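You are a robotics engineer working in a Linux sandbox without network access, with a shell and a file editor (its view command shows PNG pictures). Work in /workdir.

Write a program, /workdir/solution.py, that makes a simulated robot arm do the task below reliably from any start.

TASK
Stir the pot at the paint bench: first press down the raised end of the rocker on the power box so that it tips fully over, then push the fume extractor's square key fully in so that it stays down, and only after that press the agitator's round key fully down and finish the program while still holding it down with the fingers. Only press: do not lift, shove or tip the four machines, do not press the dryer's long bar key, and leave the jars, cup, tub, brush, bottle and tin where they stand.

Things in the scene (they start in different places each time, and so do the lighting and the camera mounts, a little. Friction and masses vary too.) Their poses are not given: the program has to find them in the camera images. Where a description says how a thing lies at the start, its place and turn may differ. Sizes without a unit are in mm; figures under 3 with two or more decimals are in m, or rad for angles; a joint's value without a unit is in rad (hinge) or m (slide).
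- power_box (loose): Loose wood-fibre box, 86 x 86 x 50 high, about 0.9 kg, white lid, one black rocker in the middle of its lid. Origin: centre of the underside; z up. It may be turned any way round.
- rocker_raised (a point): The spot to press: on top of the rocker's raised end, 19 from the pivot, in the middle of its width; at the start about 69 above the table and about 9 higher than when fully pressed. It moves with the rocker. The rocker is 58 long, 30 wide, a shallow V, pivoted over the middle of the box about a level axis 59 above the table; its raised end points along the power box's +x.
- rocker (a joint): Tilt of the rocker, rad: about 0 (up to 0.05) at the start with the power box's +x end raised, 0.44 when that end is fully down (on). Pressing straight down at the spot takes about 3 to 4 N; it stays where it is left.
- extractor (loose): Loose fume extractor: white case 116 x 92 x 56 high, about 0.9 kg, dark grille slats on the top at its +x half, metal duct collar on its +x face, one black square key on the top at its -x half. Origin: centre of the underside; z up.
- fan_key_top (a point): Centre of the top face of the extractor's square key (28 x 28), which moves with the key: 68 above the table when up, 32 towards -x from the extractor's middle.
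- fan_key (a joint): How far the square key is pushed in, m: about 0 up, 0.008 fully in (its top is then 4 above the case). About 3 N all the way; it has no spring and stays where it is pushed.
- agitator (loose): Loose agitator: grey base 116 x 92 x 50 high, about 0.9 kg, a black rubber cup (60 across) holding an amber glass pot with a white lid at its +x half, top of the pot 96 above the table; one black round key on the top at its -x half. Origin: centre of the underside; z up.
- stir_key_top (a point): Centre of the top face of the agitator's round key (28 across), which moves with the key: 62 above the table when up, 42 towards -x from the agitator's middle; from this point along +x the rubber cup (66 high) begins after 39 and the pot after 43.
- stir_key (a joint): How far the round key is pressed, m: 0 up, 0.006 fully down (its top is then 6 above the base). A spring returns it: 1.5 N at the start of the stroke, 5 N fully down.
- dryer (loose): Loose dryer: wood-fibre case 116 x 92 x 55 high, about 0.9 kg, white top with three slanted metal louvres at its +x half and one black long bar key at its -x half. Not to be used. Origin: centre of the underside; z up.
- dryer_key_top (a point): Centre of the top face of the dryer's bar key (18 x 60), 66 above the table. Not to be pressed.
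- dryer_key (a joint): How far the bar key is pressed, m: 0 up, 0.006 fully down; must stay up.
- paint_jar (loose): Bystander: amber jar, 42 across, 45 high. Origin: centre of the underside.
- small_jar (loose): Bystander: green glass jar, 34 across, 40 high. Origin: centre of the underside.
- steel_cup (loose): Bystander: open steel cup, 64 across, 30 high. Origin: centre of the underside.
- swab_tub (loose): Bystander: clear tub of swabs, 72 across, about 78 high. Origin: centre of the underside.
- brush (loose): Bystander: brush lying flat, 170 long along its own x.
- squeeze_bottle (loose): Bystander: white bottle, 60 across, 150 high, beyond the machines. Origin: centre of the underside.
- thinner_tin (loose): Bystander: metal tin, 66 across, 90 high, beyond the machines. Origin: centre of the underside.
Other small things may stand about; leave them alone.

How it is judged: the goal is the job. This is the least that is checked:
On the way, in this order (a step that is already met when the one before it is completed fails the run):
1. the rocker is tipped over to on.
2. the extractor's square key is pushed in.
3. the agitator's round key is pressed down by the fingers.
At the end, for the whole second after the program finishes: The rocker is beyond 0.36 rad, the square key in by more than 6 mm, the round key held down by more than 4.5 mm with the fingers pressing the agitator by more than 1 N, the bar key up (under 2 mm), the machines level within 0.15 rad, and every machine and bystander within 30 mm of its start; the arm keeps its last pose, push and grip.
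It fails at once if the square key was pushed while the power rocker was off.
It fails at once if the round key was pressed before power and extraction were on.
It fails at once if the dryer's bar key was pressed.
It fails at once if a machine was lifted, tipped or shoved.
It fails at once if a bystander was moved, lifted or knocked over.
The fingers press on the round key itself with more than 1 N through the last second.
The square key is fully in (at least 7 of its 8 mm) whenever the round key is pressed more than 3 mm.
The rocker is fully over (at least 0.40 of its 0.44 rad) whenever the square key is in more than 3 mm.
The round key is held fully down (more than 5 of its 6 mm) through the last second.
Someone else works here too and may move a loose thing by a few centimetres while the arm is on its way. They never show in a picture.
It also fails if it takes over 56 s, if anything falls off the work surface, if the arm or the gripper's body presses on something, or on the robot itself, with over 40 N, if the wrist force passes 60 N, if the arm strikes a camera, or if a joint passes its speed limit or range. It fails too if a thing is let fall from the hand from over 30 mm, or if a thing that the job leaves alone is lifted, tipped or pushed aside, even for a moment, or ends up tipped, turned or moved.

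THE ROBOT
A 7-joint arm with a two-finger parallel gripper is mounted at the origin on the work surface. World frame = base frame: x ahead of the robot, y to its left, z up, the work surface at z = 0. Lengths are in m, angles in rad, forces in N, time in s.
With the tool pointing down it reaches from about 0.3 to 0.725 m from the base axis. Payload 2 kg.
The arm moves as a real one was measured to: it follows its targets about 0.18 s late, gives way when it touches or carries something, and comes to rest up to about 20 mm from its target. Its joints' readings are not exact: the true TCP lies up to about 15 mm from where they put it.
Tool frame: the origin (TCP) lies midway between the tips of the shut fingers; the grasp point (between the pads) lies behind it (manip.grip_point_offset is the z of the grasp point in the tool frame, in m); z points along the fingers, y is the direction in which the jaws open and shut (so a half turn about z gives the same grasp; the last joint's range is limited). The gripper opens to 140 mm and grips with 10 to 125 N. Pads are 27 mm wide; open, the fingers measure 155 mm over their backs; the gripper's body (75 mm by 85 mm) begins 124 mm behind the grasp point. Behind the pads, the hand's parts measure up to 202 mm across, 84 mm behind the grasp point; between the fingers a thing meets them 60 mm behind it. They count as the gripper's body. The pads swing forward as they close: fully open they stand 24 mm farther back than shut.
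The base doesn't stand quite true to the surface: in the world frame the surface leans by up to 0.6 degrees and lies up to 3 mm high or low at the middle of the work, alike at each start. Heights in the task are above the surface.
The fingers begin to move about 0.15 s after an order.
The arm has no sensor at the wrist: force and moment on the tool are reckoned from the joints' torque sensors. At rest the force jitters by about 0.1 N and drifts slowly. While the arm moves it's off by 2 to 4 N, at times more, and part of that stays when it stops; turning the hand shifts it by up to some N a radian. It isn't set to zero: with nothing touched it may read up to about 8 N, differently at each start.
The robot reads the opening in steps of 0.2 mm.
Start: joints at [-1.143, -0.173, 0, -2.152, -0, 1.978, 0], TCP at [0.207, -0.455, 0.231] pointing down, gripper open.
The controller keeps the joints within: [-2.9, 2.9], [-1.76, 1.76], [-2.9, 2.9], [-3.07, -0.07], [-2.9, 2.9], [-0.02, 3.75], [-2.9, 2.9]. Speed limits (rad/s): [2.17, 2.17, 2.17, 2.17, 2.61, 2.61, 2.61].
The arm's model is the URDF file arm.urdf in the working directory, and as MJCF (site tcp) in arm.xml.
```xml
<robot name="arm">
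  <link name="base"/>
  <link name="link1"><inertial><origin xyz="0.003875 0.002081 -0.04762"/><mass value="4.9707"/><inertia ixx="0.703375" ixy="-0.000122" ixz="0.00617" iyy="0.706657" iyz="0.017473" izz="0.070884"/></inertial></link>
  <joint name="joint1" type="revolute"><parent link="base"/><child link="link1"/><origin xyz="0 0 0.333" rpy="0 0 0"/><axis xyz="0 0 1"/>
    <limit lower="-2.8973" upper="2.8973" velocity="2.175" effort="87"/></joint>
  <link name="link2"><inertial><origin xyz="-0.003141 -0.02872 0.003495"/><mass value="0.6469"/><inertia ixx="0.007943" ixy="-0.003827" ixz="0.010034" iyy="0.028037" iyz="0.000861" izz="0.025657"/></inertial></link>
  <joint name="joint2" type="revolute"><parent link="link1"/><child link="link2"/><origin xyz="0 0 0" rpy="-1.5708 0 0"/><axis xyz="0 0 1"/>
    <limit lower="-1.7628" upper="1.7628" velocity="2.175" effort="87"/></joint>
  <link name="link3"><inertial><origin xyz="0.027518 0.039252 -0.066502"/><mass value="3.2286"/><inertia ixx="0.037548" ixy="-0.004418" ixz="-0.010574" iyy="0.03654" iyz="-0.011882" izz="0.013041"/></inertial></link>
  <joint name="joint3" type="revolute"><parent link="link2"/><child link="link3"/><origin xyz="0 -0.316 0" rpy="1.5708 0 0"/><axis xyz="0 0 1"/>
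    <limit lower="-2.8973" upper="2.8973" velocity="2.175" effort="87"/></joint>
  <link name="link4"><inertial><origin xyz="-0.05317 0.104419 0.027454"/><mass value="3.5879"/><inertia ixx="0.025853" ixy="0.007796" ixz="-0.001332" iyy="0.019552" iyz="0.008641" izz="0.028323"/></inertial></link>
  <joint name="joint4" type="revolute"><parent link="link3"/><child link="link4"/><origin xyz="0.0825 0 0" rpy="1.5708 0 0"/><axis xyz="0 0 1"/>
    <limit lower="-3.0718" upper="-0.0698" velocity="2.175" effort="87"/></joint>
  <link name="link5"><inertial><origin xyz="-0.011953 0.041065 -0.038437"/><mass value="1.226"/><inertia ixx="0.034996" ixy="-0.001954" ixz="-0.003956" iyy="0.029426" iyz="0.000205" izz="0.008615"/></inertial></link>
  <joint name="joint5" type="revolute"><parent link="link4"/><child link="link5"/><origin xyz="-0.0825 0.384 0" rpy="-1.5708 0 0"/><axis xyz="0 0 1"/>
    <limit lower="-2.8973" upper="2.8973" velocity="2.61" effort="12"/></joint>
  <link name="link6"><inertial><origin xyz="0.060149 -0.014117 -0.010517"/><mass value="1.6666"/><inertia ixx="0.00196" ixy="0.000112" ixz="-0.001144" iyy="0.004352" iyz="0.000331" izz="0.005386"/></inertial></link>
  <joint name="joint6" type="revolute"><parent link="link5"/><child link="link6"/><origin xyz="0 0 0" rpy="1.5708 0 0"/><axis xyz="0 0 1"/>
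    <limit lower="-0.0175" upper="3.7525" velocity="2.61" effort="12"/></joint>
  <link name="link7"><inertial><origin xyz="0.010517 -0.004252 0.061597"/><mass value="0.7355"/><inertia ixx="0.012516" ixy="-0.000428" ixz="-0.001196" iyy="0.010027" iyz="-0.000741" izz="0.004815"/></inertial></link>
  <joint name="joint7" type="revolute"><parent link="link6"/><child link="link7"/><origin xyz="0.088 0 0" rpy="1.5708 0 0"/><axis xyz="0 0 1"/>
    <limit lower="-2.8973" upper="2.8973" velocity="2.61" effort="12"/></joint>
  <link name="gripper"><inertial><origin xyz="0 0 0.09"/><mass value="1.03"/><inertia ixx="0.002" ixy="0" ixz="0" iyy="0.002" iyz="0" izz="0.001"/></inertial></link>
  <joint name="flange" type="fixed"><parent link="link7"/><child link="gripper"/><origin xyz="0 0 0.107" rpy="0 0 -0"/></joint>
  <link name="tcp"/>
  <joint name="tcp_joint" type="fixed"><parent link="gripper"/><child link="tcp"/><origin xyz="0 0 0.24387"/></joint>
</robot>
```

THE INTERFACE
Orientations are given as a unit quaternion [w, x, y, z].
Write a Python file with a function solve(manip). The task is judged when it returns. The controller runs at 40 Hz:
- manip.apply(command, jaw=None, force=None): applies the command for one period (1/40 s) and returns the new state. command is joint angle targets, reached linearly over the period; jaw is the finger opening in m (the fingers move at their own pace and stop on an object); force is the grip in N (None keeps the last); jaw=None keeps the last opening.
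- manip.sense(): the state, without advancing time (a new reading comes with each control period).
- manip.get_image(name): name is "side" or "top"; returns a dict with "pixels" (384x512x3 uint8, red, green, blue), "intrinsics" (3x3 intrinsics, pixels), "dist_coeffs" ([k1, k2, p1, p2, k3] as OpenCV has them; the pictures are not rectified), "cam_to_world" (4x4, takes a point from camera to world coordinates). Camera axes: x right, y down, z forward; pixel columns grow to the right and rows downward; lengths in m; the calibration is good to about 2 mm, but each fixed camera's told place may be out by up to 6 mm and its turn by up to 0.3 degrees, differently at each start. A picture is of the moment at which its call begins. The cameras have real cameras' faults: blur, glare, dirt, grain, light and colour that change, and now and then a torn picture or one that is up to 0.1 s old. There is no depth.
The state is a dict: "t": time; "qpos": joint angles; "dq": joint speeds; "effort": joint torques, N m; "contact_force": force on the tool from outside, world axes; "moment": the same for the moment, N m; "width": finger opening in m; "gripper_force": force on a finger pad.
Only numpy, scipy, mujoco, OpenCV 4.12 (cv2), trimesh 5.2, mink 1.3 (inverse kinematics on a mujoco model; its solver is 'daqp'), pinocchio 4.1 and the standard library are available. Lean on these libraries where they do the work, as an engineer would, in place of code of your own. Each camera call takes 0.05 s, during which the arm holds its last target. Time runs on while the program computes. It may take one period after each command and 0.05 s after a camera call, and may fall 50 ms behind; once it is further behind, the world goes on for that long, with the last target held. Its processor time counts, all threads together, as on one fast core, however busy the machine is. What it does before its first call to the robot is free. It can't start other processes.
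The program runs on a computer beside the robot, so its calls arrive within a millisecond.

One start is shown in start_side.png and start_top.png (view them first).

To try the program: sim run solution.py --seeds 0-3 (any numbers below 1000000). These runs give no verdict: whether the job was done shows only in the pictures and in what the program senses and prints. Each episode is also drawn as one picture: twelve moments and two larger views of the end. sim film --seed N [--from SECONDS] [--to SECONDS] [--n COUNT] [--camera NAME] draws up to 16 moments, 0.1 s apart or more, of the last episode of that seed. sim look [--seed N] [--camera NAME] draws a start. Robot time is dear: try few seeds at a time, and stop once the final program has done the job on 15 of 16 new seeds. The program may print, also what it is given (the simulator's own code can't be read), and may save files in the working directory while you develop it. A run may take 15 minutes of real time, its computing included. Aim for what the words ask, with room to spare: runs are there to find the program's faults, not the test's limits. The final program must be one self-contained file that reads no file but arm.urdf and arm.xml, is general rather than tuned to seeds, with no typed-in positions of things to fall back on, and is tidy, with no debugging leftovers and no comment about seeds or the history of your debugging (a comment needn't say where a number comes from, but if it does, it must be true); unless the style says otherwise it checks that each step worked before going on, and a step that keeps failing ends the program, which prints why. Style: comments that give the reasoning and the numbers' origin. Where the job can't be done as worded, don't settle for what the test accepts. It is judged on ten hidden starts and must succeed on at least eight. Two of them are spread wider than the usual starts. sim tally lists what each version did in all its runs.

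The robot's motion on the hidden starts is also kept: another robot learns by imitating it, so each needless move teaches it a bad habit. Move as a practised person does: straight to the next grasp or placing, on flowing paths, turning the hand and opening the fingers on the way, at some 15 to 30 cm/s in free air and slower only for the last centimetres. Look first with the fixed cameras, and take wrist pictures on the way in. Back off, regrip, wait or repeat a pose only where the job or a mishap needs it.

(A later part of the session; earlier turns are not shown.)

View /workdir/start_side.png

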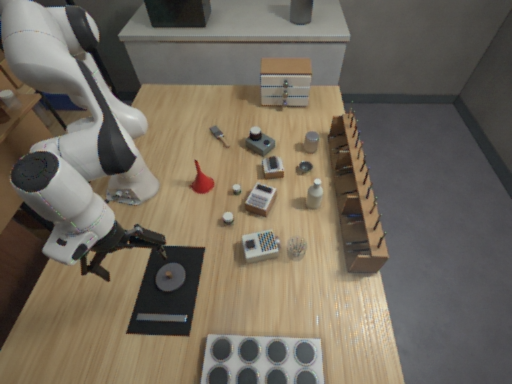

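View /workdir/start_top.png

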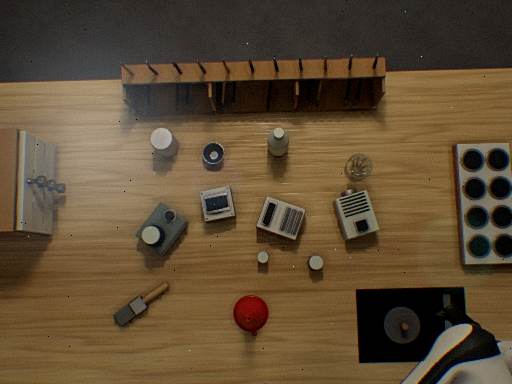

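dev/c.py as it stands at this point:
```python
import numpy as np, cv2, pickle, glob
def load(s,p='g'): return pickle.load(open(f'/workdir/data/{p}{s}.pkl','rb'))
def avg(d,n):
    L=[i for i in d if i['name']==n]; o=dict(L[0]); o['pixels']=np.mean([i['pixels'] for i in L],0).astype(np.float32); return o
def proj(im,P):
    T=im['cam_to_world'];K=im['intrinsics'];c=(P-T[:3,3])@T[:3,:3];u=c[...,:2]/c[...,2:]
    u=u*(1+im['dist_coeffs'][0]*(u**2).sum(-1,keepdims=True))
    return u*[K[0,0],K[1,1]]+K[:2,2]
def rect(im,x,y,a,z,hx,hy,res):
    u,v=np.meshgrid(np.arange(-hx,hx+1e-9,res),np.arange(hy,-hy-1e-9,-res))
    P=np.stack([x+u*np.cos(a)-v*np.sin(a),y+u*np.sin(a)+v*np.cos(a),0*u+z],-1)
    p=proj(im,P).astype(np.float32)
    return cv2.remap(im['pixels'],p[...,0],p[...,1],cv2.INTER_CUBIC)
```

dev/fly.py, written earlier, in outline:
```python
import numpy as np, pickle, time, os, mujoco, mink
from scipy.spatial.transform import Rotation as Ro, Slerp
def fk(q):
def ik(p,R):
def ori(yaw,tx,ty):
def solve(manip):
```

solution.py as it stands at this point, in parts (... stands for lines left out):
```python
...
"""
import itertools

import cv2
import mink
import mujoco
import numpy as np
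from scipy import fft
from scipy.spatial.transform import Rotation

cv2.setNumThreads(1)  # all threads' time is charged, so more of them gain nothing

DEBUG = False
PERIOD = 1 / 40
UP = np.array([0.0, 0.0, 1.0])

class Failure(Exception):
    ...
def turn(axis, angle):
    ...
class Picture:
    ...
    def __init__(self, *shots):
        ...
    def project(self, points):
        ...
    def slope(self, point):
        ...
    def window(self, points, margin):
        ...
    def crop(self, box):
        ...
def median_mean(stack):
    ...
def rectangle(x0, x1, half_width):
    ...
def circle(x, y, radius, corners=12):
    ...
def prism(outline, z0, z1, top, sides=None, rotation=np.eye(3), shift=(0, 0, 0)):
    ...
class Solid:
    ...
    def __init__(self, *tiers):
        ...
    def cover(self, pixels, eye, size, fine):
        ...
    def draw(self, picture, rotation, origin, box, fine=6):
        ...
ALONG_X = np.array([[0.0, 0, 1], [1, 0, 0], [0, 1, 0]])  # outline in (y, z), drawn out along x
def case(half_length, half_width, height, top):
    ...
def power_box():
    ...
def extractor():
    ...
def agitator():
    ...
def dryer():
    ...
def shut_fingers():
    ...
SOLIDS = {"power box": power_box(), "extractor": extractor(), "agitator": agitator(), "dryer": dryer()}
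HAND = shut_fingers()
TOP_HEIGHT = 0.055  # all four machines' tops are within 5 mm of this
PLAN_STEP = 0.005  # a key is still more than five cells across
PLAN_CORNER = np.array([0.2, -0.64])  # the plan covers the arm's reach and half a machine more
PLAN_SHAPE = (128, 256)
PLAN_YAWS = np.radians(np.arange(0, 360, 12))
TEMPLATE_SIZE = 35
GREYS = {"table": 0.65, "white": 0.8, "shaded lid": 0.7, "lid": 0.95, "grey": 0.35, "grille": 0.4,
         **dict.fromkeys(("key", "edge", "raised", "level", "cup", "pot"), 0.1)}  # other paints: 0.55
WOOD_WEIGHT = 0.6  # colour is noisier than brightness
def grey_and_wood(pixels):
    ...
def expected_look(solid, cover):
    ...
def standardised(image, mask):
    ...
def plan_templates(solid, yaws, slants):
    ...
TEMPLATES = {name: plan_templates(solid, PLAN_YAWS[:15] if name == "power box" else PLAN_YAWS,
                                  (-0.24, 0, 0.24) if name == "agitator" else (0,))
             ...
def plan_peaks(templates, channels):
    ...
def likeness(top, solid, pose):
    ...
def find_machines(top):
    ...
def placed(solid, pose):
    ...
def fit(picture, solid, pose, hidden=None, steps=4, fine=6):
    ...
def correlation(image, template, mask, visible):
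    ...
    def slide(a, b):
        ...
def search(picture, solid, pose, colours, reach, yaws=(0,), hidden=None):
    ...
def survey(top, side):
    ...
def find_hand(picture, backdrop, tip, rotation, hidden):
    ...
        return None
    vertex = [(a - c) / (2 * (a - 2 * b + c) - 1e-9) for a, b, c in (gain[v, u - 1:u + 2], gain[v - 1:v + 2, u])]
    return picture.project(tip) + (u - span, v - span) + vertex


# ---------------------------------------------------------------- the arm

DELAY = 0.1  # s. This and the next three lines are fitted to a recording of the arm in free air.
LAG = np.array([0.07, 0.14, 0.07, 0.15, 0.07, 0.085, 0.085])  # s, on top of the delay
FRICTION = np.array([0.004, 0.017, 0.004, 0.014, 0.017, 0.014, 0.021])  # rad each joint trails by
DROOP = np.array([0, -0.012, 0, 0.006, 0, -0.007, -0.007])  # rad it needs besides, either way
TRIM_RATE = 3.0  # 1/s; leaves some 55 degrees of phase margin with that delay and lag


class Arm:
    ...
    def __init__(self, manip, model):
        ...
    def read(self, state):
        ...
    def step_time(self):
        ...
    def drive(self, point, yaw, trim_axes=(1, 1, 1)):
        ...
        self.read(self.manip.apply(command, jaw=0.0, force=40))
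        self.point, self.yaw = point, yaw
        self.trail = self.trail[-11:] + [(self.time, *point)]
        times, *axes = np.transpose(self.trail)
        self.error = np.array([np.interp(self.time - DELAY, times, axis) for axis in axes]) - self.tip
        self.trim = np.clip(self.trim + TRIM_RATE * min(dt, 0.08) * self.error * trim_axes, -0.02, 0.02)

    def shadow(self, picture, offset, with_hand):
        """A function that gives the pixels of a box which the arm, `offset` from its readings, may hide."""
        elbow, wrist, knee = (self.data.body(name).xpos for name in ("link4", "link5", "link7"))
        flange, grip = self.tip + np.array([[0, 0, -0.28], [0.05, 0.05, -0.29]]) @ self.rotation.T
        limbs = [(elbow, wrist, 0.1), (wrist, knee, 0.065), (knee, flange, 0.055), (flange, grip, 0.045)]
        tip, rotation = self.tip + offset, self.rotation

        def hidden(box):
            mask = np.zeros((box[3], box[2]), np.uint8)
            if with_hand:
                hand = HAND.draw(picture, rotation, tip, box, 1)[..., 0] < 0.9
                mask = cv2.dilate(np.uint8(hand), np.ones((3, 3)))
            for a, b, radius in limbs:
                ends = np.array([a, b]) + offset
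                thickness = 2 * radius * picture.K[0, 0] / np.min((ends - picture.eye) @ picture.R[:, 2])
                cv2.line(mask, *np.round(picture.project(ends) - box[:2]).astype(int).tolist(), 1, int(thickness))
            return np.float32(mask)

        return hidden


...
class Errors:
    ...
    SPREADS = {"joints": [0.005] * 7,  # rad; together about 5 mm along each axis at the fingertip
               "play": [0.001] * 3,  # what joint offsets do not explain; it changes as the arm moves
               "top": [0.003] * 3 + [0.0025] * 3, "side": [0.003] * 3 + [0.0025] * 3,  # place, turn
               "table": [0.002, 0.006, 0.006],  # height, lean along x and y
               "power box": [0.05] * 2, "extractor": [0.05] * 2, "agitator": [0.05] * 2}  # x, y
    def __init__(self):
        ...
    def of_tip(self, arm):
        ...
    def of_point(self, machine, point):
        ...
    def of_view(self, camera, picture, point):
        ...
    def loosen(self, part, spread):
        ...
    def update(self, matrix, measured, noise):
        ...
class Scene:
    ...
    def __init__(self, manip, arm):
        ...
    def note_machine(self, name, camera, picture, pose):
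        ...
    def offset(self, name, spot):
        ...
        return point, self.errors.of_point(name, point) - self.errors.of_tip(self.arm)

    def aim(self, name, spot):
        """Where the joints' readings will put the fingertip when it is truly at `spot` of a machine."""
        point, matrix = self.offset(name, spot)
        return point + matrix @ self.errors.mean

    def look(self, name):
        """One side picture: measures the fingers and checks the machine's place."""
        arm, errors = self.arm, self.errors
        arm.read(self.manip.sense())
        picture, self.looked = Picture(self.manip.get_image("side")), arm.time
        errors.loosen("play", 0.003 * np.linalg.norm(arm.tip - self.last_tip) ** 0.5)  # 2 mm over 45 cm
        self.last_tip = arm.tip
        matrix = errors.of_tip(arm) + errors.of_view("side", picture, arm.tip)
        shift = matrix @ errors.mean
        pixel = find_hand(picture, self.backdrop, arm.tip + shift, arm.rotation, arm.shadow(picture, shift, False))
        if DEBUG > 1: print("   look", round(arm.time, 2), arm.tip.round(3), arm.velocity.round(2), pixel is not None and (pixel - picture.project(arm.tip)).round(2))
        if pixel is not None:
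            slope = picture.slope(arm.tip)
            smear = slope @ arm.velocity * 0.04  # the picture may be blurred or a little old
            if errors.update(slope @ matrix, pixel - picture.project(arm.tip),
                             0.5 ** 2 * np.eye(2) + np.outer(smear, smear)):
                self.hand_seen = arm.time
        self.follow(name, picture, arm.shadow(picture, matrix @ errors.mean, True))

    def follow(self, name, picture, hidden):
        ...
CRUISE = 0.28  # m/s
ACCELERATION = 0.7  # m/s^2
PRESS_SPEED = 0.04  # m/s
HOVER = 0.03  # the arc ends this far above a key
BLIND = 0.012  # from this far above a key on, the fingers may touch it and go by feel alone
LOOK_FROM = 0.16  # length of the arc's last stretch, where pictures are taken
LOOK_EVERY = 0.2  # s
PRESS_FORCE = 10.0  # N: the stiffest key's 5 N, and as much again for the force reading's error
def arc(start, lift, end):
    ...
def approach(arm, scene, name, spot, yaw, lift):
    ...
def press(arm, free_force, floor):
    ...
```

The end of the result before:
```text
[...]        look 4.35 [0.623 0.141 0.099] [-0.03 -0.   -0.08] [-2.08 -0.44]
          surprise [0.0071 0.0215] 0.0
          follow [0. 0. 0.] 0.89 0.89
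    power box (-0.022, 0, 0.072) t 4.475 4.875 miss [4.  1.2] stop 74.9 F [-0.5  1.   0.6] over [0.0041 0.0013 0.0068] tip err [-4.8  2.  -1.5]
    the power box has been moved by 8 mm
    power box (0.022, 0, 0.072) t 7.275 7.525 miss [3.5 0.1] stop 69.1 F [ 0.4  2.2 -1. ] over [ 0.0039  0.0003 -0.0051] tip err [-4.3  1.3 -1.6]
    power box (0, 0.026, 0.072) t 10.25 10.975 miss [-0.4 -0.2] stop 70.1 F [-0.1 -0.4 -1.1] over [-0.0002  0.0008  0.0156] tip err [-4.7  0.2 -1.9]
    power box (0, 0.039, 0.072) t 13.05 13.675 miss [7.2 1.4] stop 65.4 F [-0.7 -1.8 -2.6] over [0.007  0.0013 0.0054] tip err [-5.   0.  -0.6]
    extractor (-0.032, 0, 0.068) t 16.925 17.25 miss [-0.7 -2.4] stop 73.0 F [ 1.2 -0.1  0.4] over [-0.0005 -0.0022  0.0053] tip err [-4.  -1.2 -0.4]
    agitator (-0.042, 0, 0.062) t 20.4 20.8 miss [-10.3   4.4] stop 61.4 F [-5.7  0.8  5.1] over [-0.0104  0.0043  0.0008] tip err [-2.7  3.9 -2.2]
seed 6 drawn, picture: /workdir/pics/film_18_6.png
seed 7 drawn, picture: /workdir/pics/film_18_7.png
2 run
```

```bash
cd /workdir; cat > dev/v8.py <<'E'
from c import *
import fly,pl,sys
log,ims,marks=load(sys.argv[2],sys.argv[1]);a,b=map(float,sys.argv[3:5]) if len(sys.argv)>3 else (0,99)
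log=[l for l in log if a<=l[1]['t']<=b]
t=np.array([s['t'] for q,s in log]);Q=np.array([s['qpos'] for q,s in log]);C=np.array([q for q,s in log]);V=np.array([s['dq'] for q,s in log])
P=np.array([fly.fk(q)[0] for q in Q]);PC=np.array([fly.fk(q)[0] for q in C]);v=np.gradient(P,t,axis=0)
pl.plot([('z',t,np.c_[P[:,2],PC[:,2]]),('xy',t,np.c_[P[:,:2],PC[:,:2]]),('v',t,np.c_[v,np.linalg.norm(v,axis=1)]),('qerr',t,Q-C),('dq',t,V),('F',t,[s['contact_force'] for q,s in log])])
E
python dev/v8.py p 6 0 10
```

View /tmp/a.png

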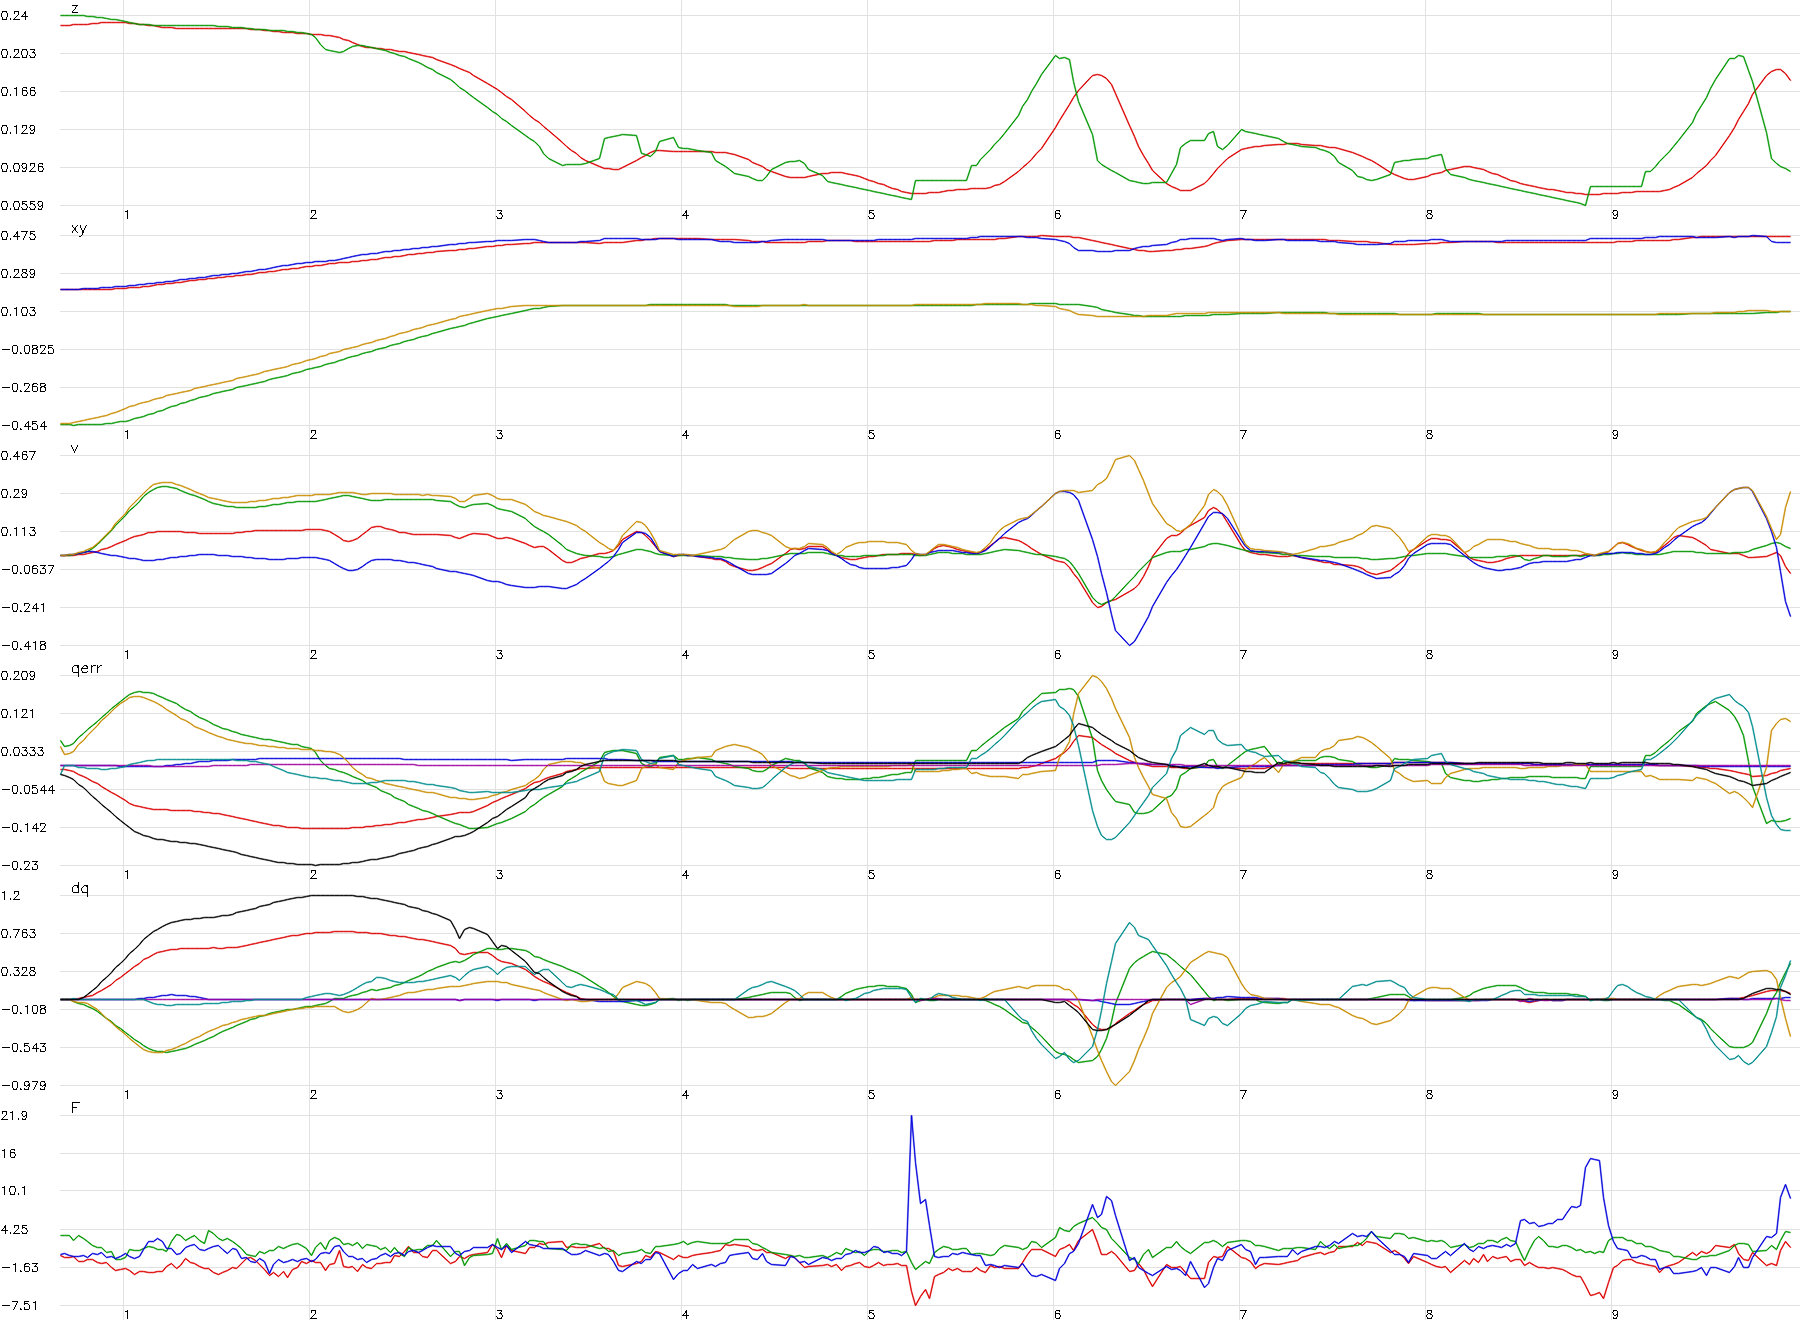

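```bash
cd /workdir; cat > dev/idn2.py <<'E'
from c import *
import fly,mujoco,sys
m,d=fly.m,fly.d;dt=.005
def prep(log,a,b):
    log=[l for l in log if a<=l[1]['t']<=b]
    t=np.array([s['t'] for q,s in log]);Q=np.array([s['qpos'] for q,s in log]);C=np.array([q for q,s in log]);V=np.array([s['dq'] for q,s in log])
    tc=[];cc=[]
    for i in range(len(t)):
        if i and t[i]-t[i-1]>.026: tc.append(t[i]-.025);cc.append(C[i-1])
        tc.append(t[i]);cc.append(C[i])
    T=np.arange(t[0],t[-1],dt);f=lambda tt,X:np.stack([np.interp(T,tt,X[:,j]) for j in range(7)],1)
    Qi,Vi,Ci=f(t,Q),f(t,V),f(np.array(tc),np.array(cc));Ms=[];Js=[];Cs=[]
    for q,v in zip(Qi,Vi):
        d.qpos[:]=q;d.qvel[:]=0;mujoco.mj_forward(m,d);g=d.qfrc_bias.copy();d.qvel[:]=v;mujoco.mj_forward(m,d);Cs.append(d.qfrc_bias-g)
        J=np.zeros((6,7));mujoco.mj_jacSite(m,d,J[:3],J[3:],0);J[:3]-=np.cross(J[3:].T,d.site_xmat[0].reshape(3,3)[:,2]*.244).T;M=np.zeros((7,7));mujoco.mj_fullM(m,d,M);Ms.append(M);Js.append(J)
    return Qi,Vi,Ci,np.array(Ms),np.array(Js),np.array(Cs)
# params: Kq7 Dq7 fr7 | Kx Kr Dx Dr delay tf v0 | bias7
x0=np.r_[np.log([40,30,50,25,35,25,10,4,6,5,5,3,2,1,.4,.8,.4,.8,.5,.4,.2,400,15,37,2,.04,.03,.005]),np.zeros(7)]
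def step(P,q,v,qd,M,J,c):
    Jp,Jr=J[:3].T@J[:3],J[3:].T@J[3:];I=np.eye(7)
    K=P[:,:7,None]*I+P[:,21,None,None]*Jp+P[:,22,None,None]*Jr;D=P[:,7:14,None]*I+P[:,23,None,None]*Jp+P[:,24,None,None]*Jr
    tau=np.einsum('nij,nj->ni',K,qd-q)-c+P[:,28:];vn=v
    for _ in range(2):
        F=P[:,14:21]/np.sqrt(vn**2+P[:,27:28]**2)
        vn=np.linalg.solve(M+dt*(D+F[:,:,None]*I),(v@M+dt*tau)[...,None])[...,0]
    return q+dt*vn,vn
def unp(X): return np.c_[np.exp(X[:,:28]),X[:,28:]]
def sim(X,S):
    Qi,Vi,Ci,Ms,Js,Cs=S;P=unp(X);n=len(X);q=np.tile(Qi[0],(n,1));v=np.tile(Vi[0],(n,1));qd=np.tile(Ci[0],(n,1));out=[]
    for i in range(len(Qi)):
        if i%5==0:out.append(q-Qi[i])
        k=np.maximum(i-P[:,25]/dt,0);k0=k.astype(int);u=(k-k0)[:,None];c=Ci[k0]*(1-u)+Ci[np.minimum(k0+1,len(Ci)-1)]*u
        qd=qd+(c-qd)*(1-np.exp(-dt/P[:,26:27]))
        q,v=step(P,q,v,qd,Ms[i],Js[i],Cs[i])
    return np.stack(out,1).reshape(n,-1)
if __name__=='__main__':
  segs=[prep(load(7,'f')[0],0,21)]
  for s in(6,7):
    log,ims,marks=load(s,'p');segs.append(prep(log,0,marks[0][1]))
    for a,b in zip(marks[:4],marks[1:5]):segs.append(prep(log,a[2]+.3,b[1]-.3))
  x=x0.copy();lam=1e-3
  for it in range(14):
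    X=np.vstack([x,x+np.eye(len(x))*1e-3]);R=np.hstack([sim(X,S) for S in segs]);r=R[0];J=(R[1:]-r).T/1e-3
    print(it,r.std().round(5),r.reshape(-1,7).std(0).round(4),flush=True)
    cand=np.array([x-np.linalg.solve(J.T@J+(l+1e-4)*np.eye(len(x)),J.T@r+1e-4*(x-x0)) for l in(1e-4,1e-3,1e-2,1e-1,1)])
    x=cand[np.nanargmin(np.hstack([sim(cand,S) for S in segs]).std(1))]
  np.set_printoptions(suppress=True);p=unp(x[None])[0];print(p[:21].reshape(3,7).round(2),p[21:28].round(3),p[28:].round(2));np.save('dev/servo.npy',x)
E
export OMP_NUM_THREADS=1; time python dev/idn2.py
```

```text
0 0.00855 [0.0035 0.007  0.0027 0.0069 0.0059 0.0076 0.013 ]
1 0.00401 [0.0016 0.0042 0.0012 0.0031 0.0026 0.0035 0.0072]
2 0.00248 [0.0011 0.0042 0.001  0.0028 0.0011 0.0032 0.0014]
3 0.0024 [0.001  0.0042 0.0009 0.0028 0.001  0.0032 0.001 ]
4 0.0024 [0.001  0.0042 0.0008 0.0028 0.001  0.0032 0.001 ]
5 0.0024 [0.001  0.0042 0.0009 0.0028 0.001  0.0032 0.001 ]
6 0.0024 [0.001  0.0042 0.0008 0.0028 0.001  0.0032 0.001 ]
7 0.0024 [0.001  0.0042 0.0008 0.0028 0.001  0.0032 0.001 ]
8 0.0024 [0.001  0.0042 0.0008 0.0028 0.001  0.0032 0.001 ]
9 0.0024 [0.001  0.0042 0.0009 0.0028 0.001  0.0032 0.001 ]
10 0.0024 [0.001  0.0042 0.0008 0.0028 0.001  0.0032 0.001 ]
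11 0.0024 [0.001  0.0042 0.0008 0.0028 0.001  0.0032 0.001 ]
12 0.0024 [0.001  0.0042 0.0008 0.0028 0.001  0.0032 0.001 ]
13 0.0024 [0.001  0.0042 0.0008 0.0028 0.001  0.0032 0.001 ]
[[30.21 45.47 28.89 21.31 38.39 30.78  6.73]
 [ 3.12  8.16  4.99  4.89  2.95  2.5   0.56]
 [ 0.65  1.41  0.55  0.94  0.93  0.67  0.44]] [458.31   14.69   42.137   1.823   0.043   0.034   0.   ] [ 0.4   1.77  0.39 -1.04 -0.03 -0.03  0.01]

real	1m44.801s
user	1m44.231s
sys	0m0.430s
```

```bash
cd /workdir; sim tally; cat > /tmp/e.py <<'E'
s=open('dev/idn2.py').read()
s=s.replace("Cs.append(d.qfrc_bias-g)","Cs.append(np.r_[d.qfrc_bias-g,g])")
s=s.replace("tau=np.einsum('nij,nj->ni',K,qd-q)-c+P[:,28:];vn=v","g=c[7:];tau=np.einsum('nij,nj->ni',K,qd-q)-c[:7]+P[:,28:35]+P[:,35:36]*J[2]+P[:,36:37]*g*.02;vn=v")
s=s.replace("F=P[:,14:21]/","F=(P[:,14:21]+.02*P[:,37:38]*np.abs(g))/")
s=s.replace("x=x0.copy()","x0=np.r_[x0,0,0,0];x=np.r_[np.load('dev/servo.npy'),0,0,0]").replace("range(14)","range(5)").replace("np.save('dev/servo.npy'","np.save('dev/servo2.npy'")
open('dev/idn3.py','w').write(s)
E
python /tmp/e.py; OMP_NUM_THREADS=1 python dev/idn3.py
```

```text
version 1, dev/grab.py: 2 runs, on seeds 0-1; peak wrist force 0 N, highest fall 0 mm, largest shift of a thing to be left alone 0 mm
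version 2, dev/grab.py: 12 runs, on seeds 0-11; peak wrist force 0 N, highest fall 0 mm, largest shift of a thing to be left alone 0 mm
version 3, dev/fly.py: 2 runs, on seeds 6-7; peak wrist force 2 N, highest fall 0 mm, largest shift of a thing to be left alone 0 mm
version 4, dev/probe.py: 2 runs, on seeds 6-7; peak wrist force 37 N, highest fall 0 mm, largest shift of a thing to be left alone 9 mm
The program as it stands hasn't run.
0 0.0024 [0.001  0.0042 0.0008 0.0028 0.001  0.0032 0.001 ]
1 0.00205 [0.0011 0.0036 0.0009 0.002  0.001  0.0029 0.001 ]
2 0.00205 [0.0011 0.0036 0.0009 0.002  0.001  0.0029 0.001 ]
3 0.00205 [0.0011 0.0036 0.0009 0.002  0.001  0.0029 0.001 ]
4 0.00205 [0.0011 0.0036 0.0009 0.002  0.001  0.0029 0.001 ]
[[28.87 41.55 26.4  19.79 37.5  29.48  5.96]
 [ 3.04  7.46  4.97  4.6   2.98  2.46  0.49]
 [ 0.63  1.46  0.52  0.99  0.91  0.66  0.43]] [472.406  15.057  45.592   1.907   0.044   0.03    0.   ] [ 0.43  0.5   0.42 -0.09 -0.02  0.06  0.01 -1.63 -1.03 -0.05]
```

```bash
cd /workdir; cat > /tmp/ed.py <<'E'
s=open('solution.py').read()
a=s.index('DELAY = 0.1');b=s.index('    def shadow(')
s=s[:a]+'''# The servo, fitted to recordings of the arm in free air: springs and dampers at each joint and at
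# the flange (3 along, 3 about the axes), dry friction, and a slightly wrong gravity compensation.
JOINT_STIFFNESS, FLANGE_STIFFNESS = np.array([29, 42, 26, 20, 37, 29, 6]), np.repeat([470, 15], 3)
JOINT_DAMPING, FLANGE_DAMPING = np.array([3, 7.5, 5, 4.6, 3, 2.5, 0.5]), np.repeat([45, 1.9], 3)
FRICTION = np.array([0.6, 1.4, 0.5, 1.0, 0.9, 0.65, 0.4])  # N m
TORQUE_OFFSET = np.array([-0.4, -0.5, -0.4, 0.1, 0, 0, 0])  # N m
MISSING_GRAVITY, MISSING_WEIGHT = 0.02, 1.6  # share of the gravity torque; N at the flange
DELAY = 0.075  # s
TRIM_RATE = 2.0  # 1/s; slow enough not to ring with the delay and the arm's own lag
SMOOTHING = 0.06  # s; two such lags in a row keep the acceleration, and so the commands, continuous


class Arm:
    """Makes the fingertip, as the joints' readings have it, follow a point, pointing down."""

    def __init__(self, manip, model):
        self.manip, self.model = manip, model
        self.data, self.planned = mujoco.MjData(model), mujoco.MjData(model)
        self.read(manip.sense())
        self.planned.qpos[:] = self.data.qpos
        self.ik = mink.Configuration(model, self.data.qpos)
        self.tool = mink.FrameTask("tcp", "site", position_cost=1.0, orientation_cost=0.3, lm_damping=1e-4)
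        self.elbow = mink.PostureTask(model, cost=[0, 0, 0.02, 0, 0, 0, 0])  # keep the elbow upright
        self.elbow.set_target(np.zeros(7))
        self.point, self.yaw = self.tip, np.arctan2(self.rotation[1, 0], self.rotation[0, 0])
        self.eased = self.smooth = np.r_[self.point, self.yaw]
        self.trail = [self.point] * round(DELAY / PERIOD)
        self.trim, self.error, self.commanded = np.zeros(3), np.zeros(3), None

    def read(self, state):
        self.time, self.force = state["t"], state["contact_force"]
        self.data.qpos[:] = state["qpos"]
        mujoco.mj_kinematics(self.model, self.data)
        mujoco.mj_comPos(self.model, self.data)
        site = self.data.site("tcp")
        self.tip, self.rotation = site.xpos.copy(), site.xmat.reshape(3, 3).copy()
        self.jacobian = np.zeros((6, 7))
        mujoco.mj_jacSite(self.model, self.data, self.jacobian[:3], self.jacobian[3:], site.id)
        self.velocity = self.jacobian[:3] @ state["dq"]

    def periods(self):
        """Periods from the last command to the next: one, or three after a picture."""
        idle = 0 if self.commanded is None else self.manip.sense()["t"] - self.commanded
        return min(1 + round(idle / PERIOD), 4)  # any longer wait is not made up for

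    def plan(self, target):
        """Moves the planned arm on by a period towards `target` (x, y, z, yaw)."""
        share = 1 - np.exp(-PERIOD / SMOOTHING)
        self.eased = self.eased + share * (target - self.eased)
        self.smooth = self.smooth + share * (self.eased - self.smooth)
        rotation = mink.SO3.from_rpy_radians(np.pi, 0, self.smooth[3])
        self.tool.set_target(mink.SE3.from_rotation_and_translation(rotation, self.smooth[:3]))
        for _ in range(2):
            self.ik.integrate_inplace(mink.solve_ik(self.ik, [self.tool, self.elbow], 1.0, "daqp", 1e-6), 1.0)
        speed = (self.ik.q - self.planned.qpos) / PERIOD
        self.planned.qacc[:] = np.clip((speed - self.planned.qvel) / PERIOD, -5, 5)
        self.planned.qpos[:], self.planned.qvel[:] = self.ik.q, speed
        self.trail.append(self.smooth[:3])
        return self.trail.pop(0)

    def drive(self, point, yaw, touching=False):
        """One period towards `point`, the command leading by what the servo's springs need."""
        periods, last = self.periods(), np.r_[self.point, self.yaw]
        for target in np.linspace(last, np.r_[point, yaw], periods + 1)[1:]:
            due = self.plan(target)
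        planned, flange = self.planned, np.zeros((6, 7))
        mujoco.mj_inverse(self.model, planned)
        mujoco.mj_jacBody(self.model, planned, flange[:3], flange[3:], self.model.body("gripper").id)
        stiffness = np.diag(JOINT_STIFFNESS) + flange.T * FLANGE_STIFFNESS @ flange
        damping = np.diag(JOINT_DAMPING) + flange.T * FLANGE_DAMPING @ flange
        torque = (planned.qfrc_inverse - (1 - MISSING_GRAVITY) * planned.qfrc_bias + MISSING_WEIGHT * flange[2]
                  + damping @ planned.qvel + FRICTION * np.tanh(planned.qvel / 0.01) + TORQUE_OFFSET)
        trim = self.trim
        if touching:
            # Held up at the fingertip, the springs would also push sideways and shove the machine,
            # unless the command moves the way the fingertip would yield.
            give = self.jacobian[:3] @ np.linalg.solve(stiffness, self.jacobian[2])
            trim = trim + min(self.error[2], 0) * (give / give[2] - UP)
        command = planned.qpos + np.linalg.solve(stiffness, torque) + np.linalg.pinv(self.jacobian)[:, :3] @ trim
        self.read(self.manip.apply(command, jaw=0.0, force=40))
        self.point, self.yaw, self.commanded, self.error = point, yaw, self.time, due - self.tip
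        if not touching:
            self.trim = np.clip(self.trim + TRIM_RATE * periods * PERIOD * self.error, -0.012, 0.012)

'''+s[b:]
a=s.index('CRUISE = ')
s=s[:a]+'''CRUISE = 0.27  # m/s
ACCELERATION = 0.6  # m/s^2
SINK_SPEED, PRESS_SPEED = 0.05, 0.025  # m/s; the slower one keeps the knock at a key's stop small
HOVER = 0.028  # the arc ends this far above a key
BLIND = 0.011  # from this far above a key on, the fingers may touch it and go by feel alone
LOOK_FROM = 0.16  # length of the arc's last stretch, where pictures are taken
LOOK_EVERY = 0.2  # s
PRESS_FORCE = 8.0  # N: the stiffest key's 5 N and the force reading's error


def arc(start, lift, end):
    """A path straight up by `lift`, over, and straight down to `end`: (times, points, length left).

    The curve is a cubic Bezier one. Between keys its upright handles lift the fingers over the
    agitator's pot, the tallest thing among the machines, even from the key right beside it.
    """
    rise = start + lift * UP
    span = np.linalg.norm((end - rise)[:2])
    over = end + min(0.07 + 0.08 * span, 0.5 * span) * UP
    leave = np.r_[rise[:2], over[2]] if lift else np.r_[(2 * rise[:2] + end[:2]) / 3, rise[2]]
    points = BPoly(np.array([rise, leave, over, end])[:, None], [0, 1])(np.linspace(0, 1, 150))
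    if lift:
        points = np.vstack([np.linspace(start, rise, 20, endpoint=False), points])
    steps = np.diff(points, axis=0)
    lengths = np.linalg.norm(steps, axis=1) + 1e-9
    bend = np.linalg.norm(np.diff(steps / lengths[:, None], axis=0), axis=1) / lengths[1:]
    speed = np.r_[0, np.minimum(CRUISE, np.sqrt(1.5 * ACCELERATION / (bend + 1e-6))), SINK_SPEED]
    for i, length in enumerate(lengths):
        speed[i + 1] = min(speed[i + 1], np.sqrt(speed[i] ** 2 + 2 * ACCELERATION * length))
    for i, length in reversed(list(enumerate(lengths))):  # braking is gentler: time for the pictures
        speed[i] = min(speed[i], np.sqrt(speed[i + 1] ** 2 + ACCELERATION * length))
    times = np.r_[0, np.cumsum(2 * lengths / (speed[1:] + speed[:-1]))]
    return times, points, lengths.sum() - np.r_[0, np.cumsum(lengths)]


def approach(arm, scene, name, spot, yaw, lift):
    """Brings the fingertip to just above `spot`, on its way down."""
    planned = scene.aim(name, spot)
    times, points, left = arc(arm.point, lift, planned + HOVER * UP)
    first_yaw, clock, sunk, shift = arm.yaw, 0.0, 0.0, np.zeros(3)
    while sunk < HOVER - BLIND:
        dt = arm.periods() * PERIOD
        clock += dt
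        change = scene.aim(name, spot) - planned - shift
        shift = shift + change * (1 - np.exp(-dt / 0.12))
        if clock > times[-1] + 4:
            raise Failure(f"the fingers cannot be seen over the {name}")
        # Below the arc, go on down only with the machine and the fingers both accounted for.
        if clock > times[-1] and np.linalg.norm(change[:2]) < 0.006 and scene.is_sure():
            sunk += np.interp(sunk, (0, HOVER - BLIND), (SINK_SPEED, PRESS_SPEED)) * min(dt, clock - times[-1])
        u = min(clock / (0.9 * times[-1]), 1)
        point = np.array([np.interp(clock, times, axis) for axis in points.T]) + shift - sunk * UP
        arm.drive(point, first_yaw + (yaw - first_yaw) * u * u * (3 - 2 * u))
        if np.interp(clock, times, left) < LOOK_FROM and arm.time - scene.looked > LOOK_EVERY - PERIOD / 2:
            scene.look(name)


def press(arm, floor):
    """Sinks until the push is firm. Returns rows of (height, push), or None if `floor` came first."""
    free, record, touching = [], [], False
    while len(record) < 3 or min(push for _, push in record[-3:]) < PRESS_FORCE:
        arm.drive(arm.point - PRESS_SPEED * arm.periods() * PERIOD * UP, arm.yaw, touching)
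        if len(free) < 8:
            free.append(arm.force[2])
        record.append((arm.tip[2], arm.force[2] - np.median(free)))
        touching = touching or record[-1][1] > 2
        if arm.tip[2] < floor or arm.point[2] < floor - 0.04:
            return None
    return np.array(record)
'''
s=s.replace("from scipy import fft\n","from scipy import fft\nfrom scipy.interpolate import BPoly\n")
s=s.replace('''    def look(self, name):''','''    def is_sure(self):
        return self.suspect is None and self.arm.time - self.hand_seen < 1.5

    def look(self, name):''')
open('solution.py','w').write(s)
E
python /tmp/ed.py
cat > dev/fake.py <<'E'
import sys;sys.path.insert(0,'/workdir')
import numpy as np,mujoco,pickle,solution as S,fly
m,d=fly.m,mujoco.MjData(fly.m);x=np.load('dev/servo2.npy');P=np.r_[np.exp(x[:28]),x[28:]];dt=.0025
class Fake:
    def __init__(s):
        s.q=np.array([-1.143,-.173,0,-2.153,0,1.978,0.]);s.v=np.zeros(7);s.t=0;s.c=s.q.copy();s.buf=[s.q.copy()]*int(P[25]/dt);s.qd=s.q.copy();s.F=np.zeros(3);s.log=[];s.key=None;s.anchor=None
    def sense(s): return dict(t=s.t,qpos=s.q.copy(),dq=s.v.copy(),contact_force=s.F.copy())
    def run(s,c):
        for cc in np.linspace(s.c,c,11)[1:]:
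            s.buf.append(cc);s.qd+=(s.buf.pop(0)-s.qd)*(1-np.exp(-dt/P[26]))
            d.qpos[:]=s.q;d.qvel[:]=0;mujoco.mj_forward(m,d);g=d.qfrc_bias.copy();d.qvel[:]=s.v;mujoco.mj_forward(m,d)
            Jt=np.zeros((6,7));mujoco.mj_jacSite(m,d,Jt[:3],Jt[3:],0);J=np.zeros((6,7));mujoco.mj_jacBody(m,d,J[:3],J[3:],8);M=np.zeros((7,7));mujoco.mj_fullM(m,d,M)
            p=d.site_xpos[0];s.F=np.zeros(3);vt=Jt[:3]@s.v
            if s.key is not None and np.linalg.norm(p[:2]-s.key[:2])<.025 and p[2]<s.key[2]:
                pen=s.key[2]-p[2]
                if pen>3.5/2e4 and s.key[2]>s.key[3]: s.key[2]=max(s.key[3],p[2]+3.5/2e4)
                s.F[2]=max(0,2e4*(s.key[2]-p[2])-60*vt[2])
                if s.anchor is None:s.anchor=p[:2].copy()
                f=-5e3*(p[:2]-s.anchor);n=np.linalg.norm(f)
                if n>s.F[2]: f*=s.F[2]/n;s.anchor=p[:2]+f/5e3
                s.F[:2]=f
            else:s.anchor=None
            K=np.diag(P[:7])+P[21]*J[:3].T@J[:3]+P[22]*J[3:].T@J[3:];D=np.diag(P[7:14])+P[23]*J[:3].T@J[:3]+P[24]*J[3:].T@J[3:]
            tau=K@(s.qd-s.q)-(d.qfrc_bias-g)+P[28:35]+P[35]*J[2]+P[36]*.02*g+Jt[:3].T@s.F;vn=s.v
            for _ in range(4): vn=np.linalg.solve(M+dt*(D+np.diag(P[14:21]/np.sqrt(vn**2+1e-7))),M@s.v+dt*tau)
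            s.v=vn;s.q=s.q+dt*vn
        s.c=c;s.t+=.025;s.log.append((c,s.sense()))
    def apply(s,c,jaw=None,force=None): s.run(np.array(c));return s.sense()
class Sc:
    looked=-9
    def aim(s,n,p):return np.array(p)
    def is_sure(s):return True
    def look(s,n): s.looked=f.t;f.run(f.c);f.run(f.c)
if __name__=='__main__':
  f=Fake();arm=S.Arm(f,m);sc=Sc();lift=0
  for p in [(.44,.12,.072),(.66,-.08,.068),(.41,-.35,.062),(.5,-.3,.062)]:
    f.key=np.r_[p,p[2]-.01];S.approach(arm,sc,'',p,-np.pi/2,lift);e=arm.tip-p;r=S.press(arm,.03);print(f.t,e.round(4),(arm.tip-p).round(4),f.F.round(1));lift=arm.tip[2]-arm.point[2]+.02
  pickle.dump((f.log,[],[]),open('data/x0.pkl','wb'))
E
export OMP_NUM_THREADS=1; python dev/fake.py && python dev/v8.py x 0
```

View /tmp/a.png

```text
4.800000000000001 [-0.0007  0.0002  0.0155] [ 0.0005  0.0004 -0.0106] [-3.  -0.7 11.8]
8.700000000000056 [-0.0005 -0.0005  0.0159] [ 0.0004 -0.0005 -0.0105] [-2.5 -0.1 10.9]
12.825000000000115 [0.0001 0.0005 0.0158] [ 0.0007 -0.0002 -0.0106] [-1.8  2.1 11.5]
15.95000000000016 [-0.0004 -0.      0.0158] [ 0.0005 -0.0004 -0.0106] [-2.4  1.2 11.4]
```

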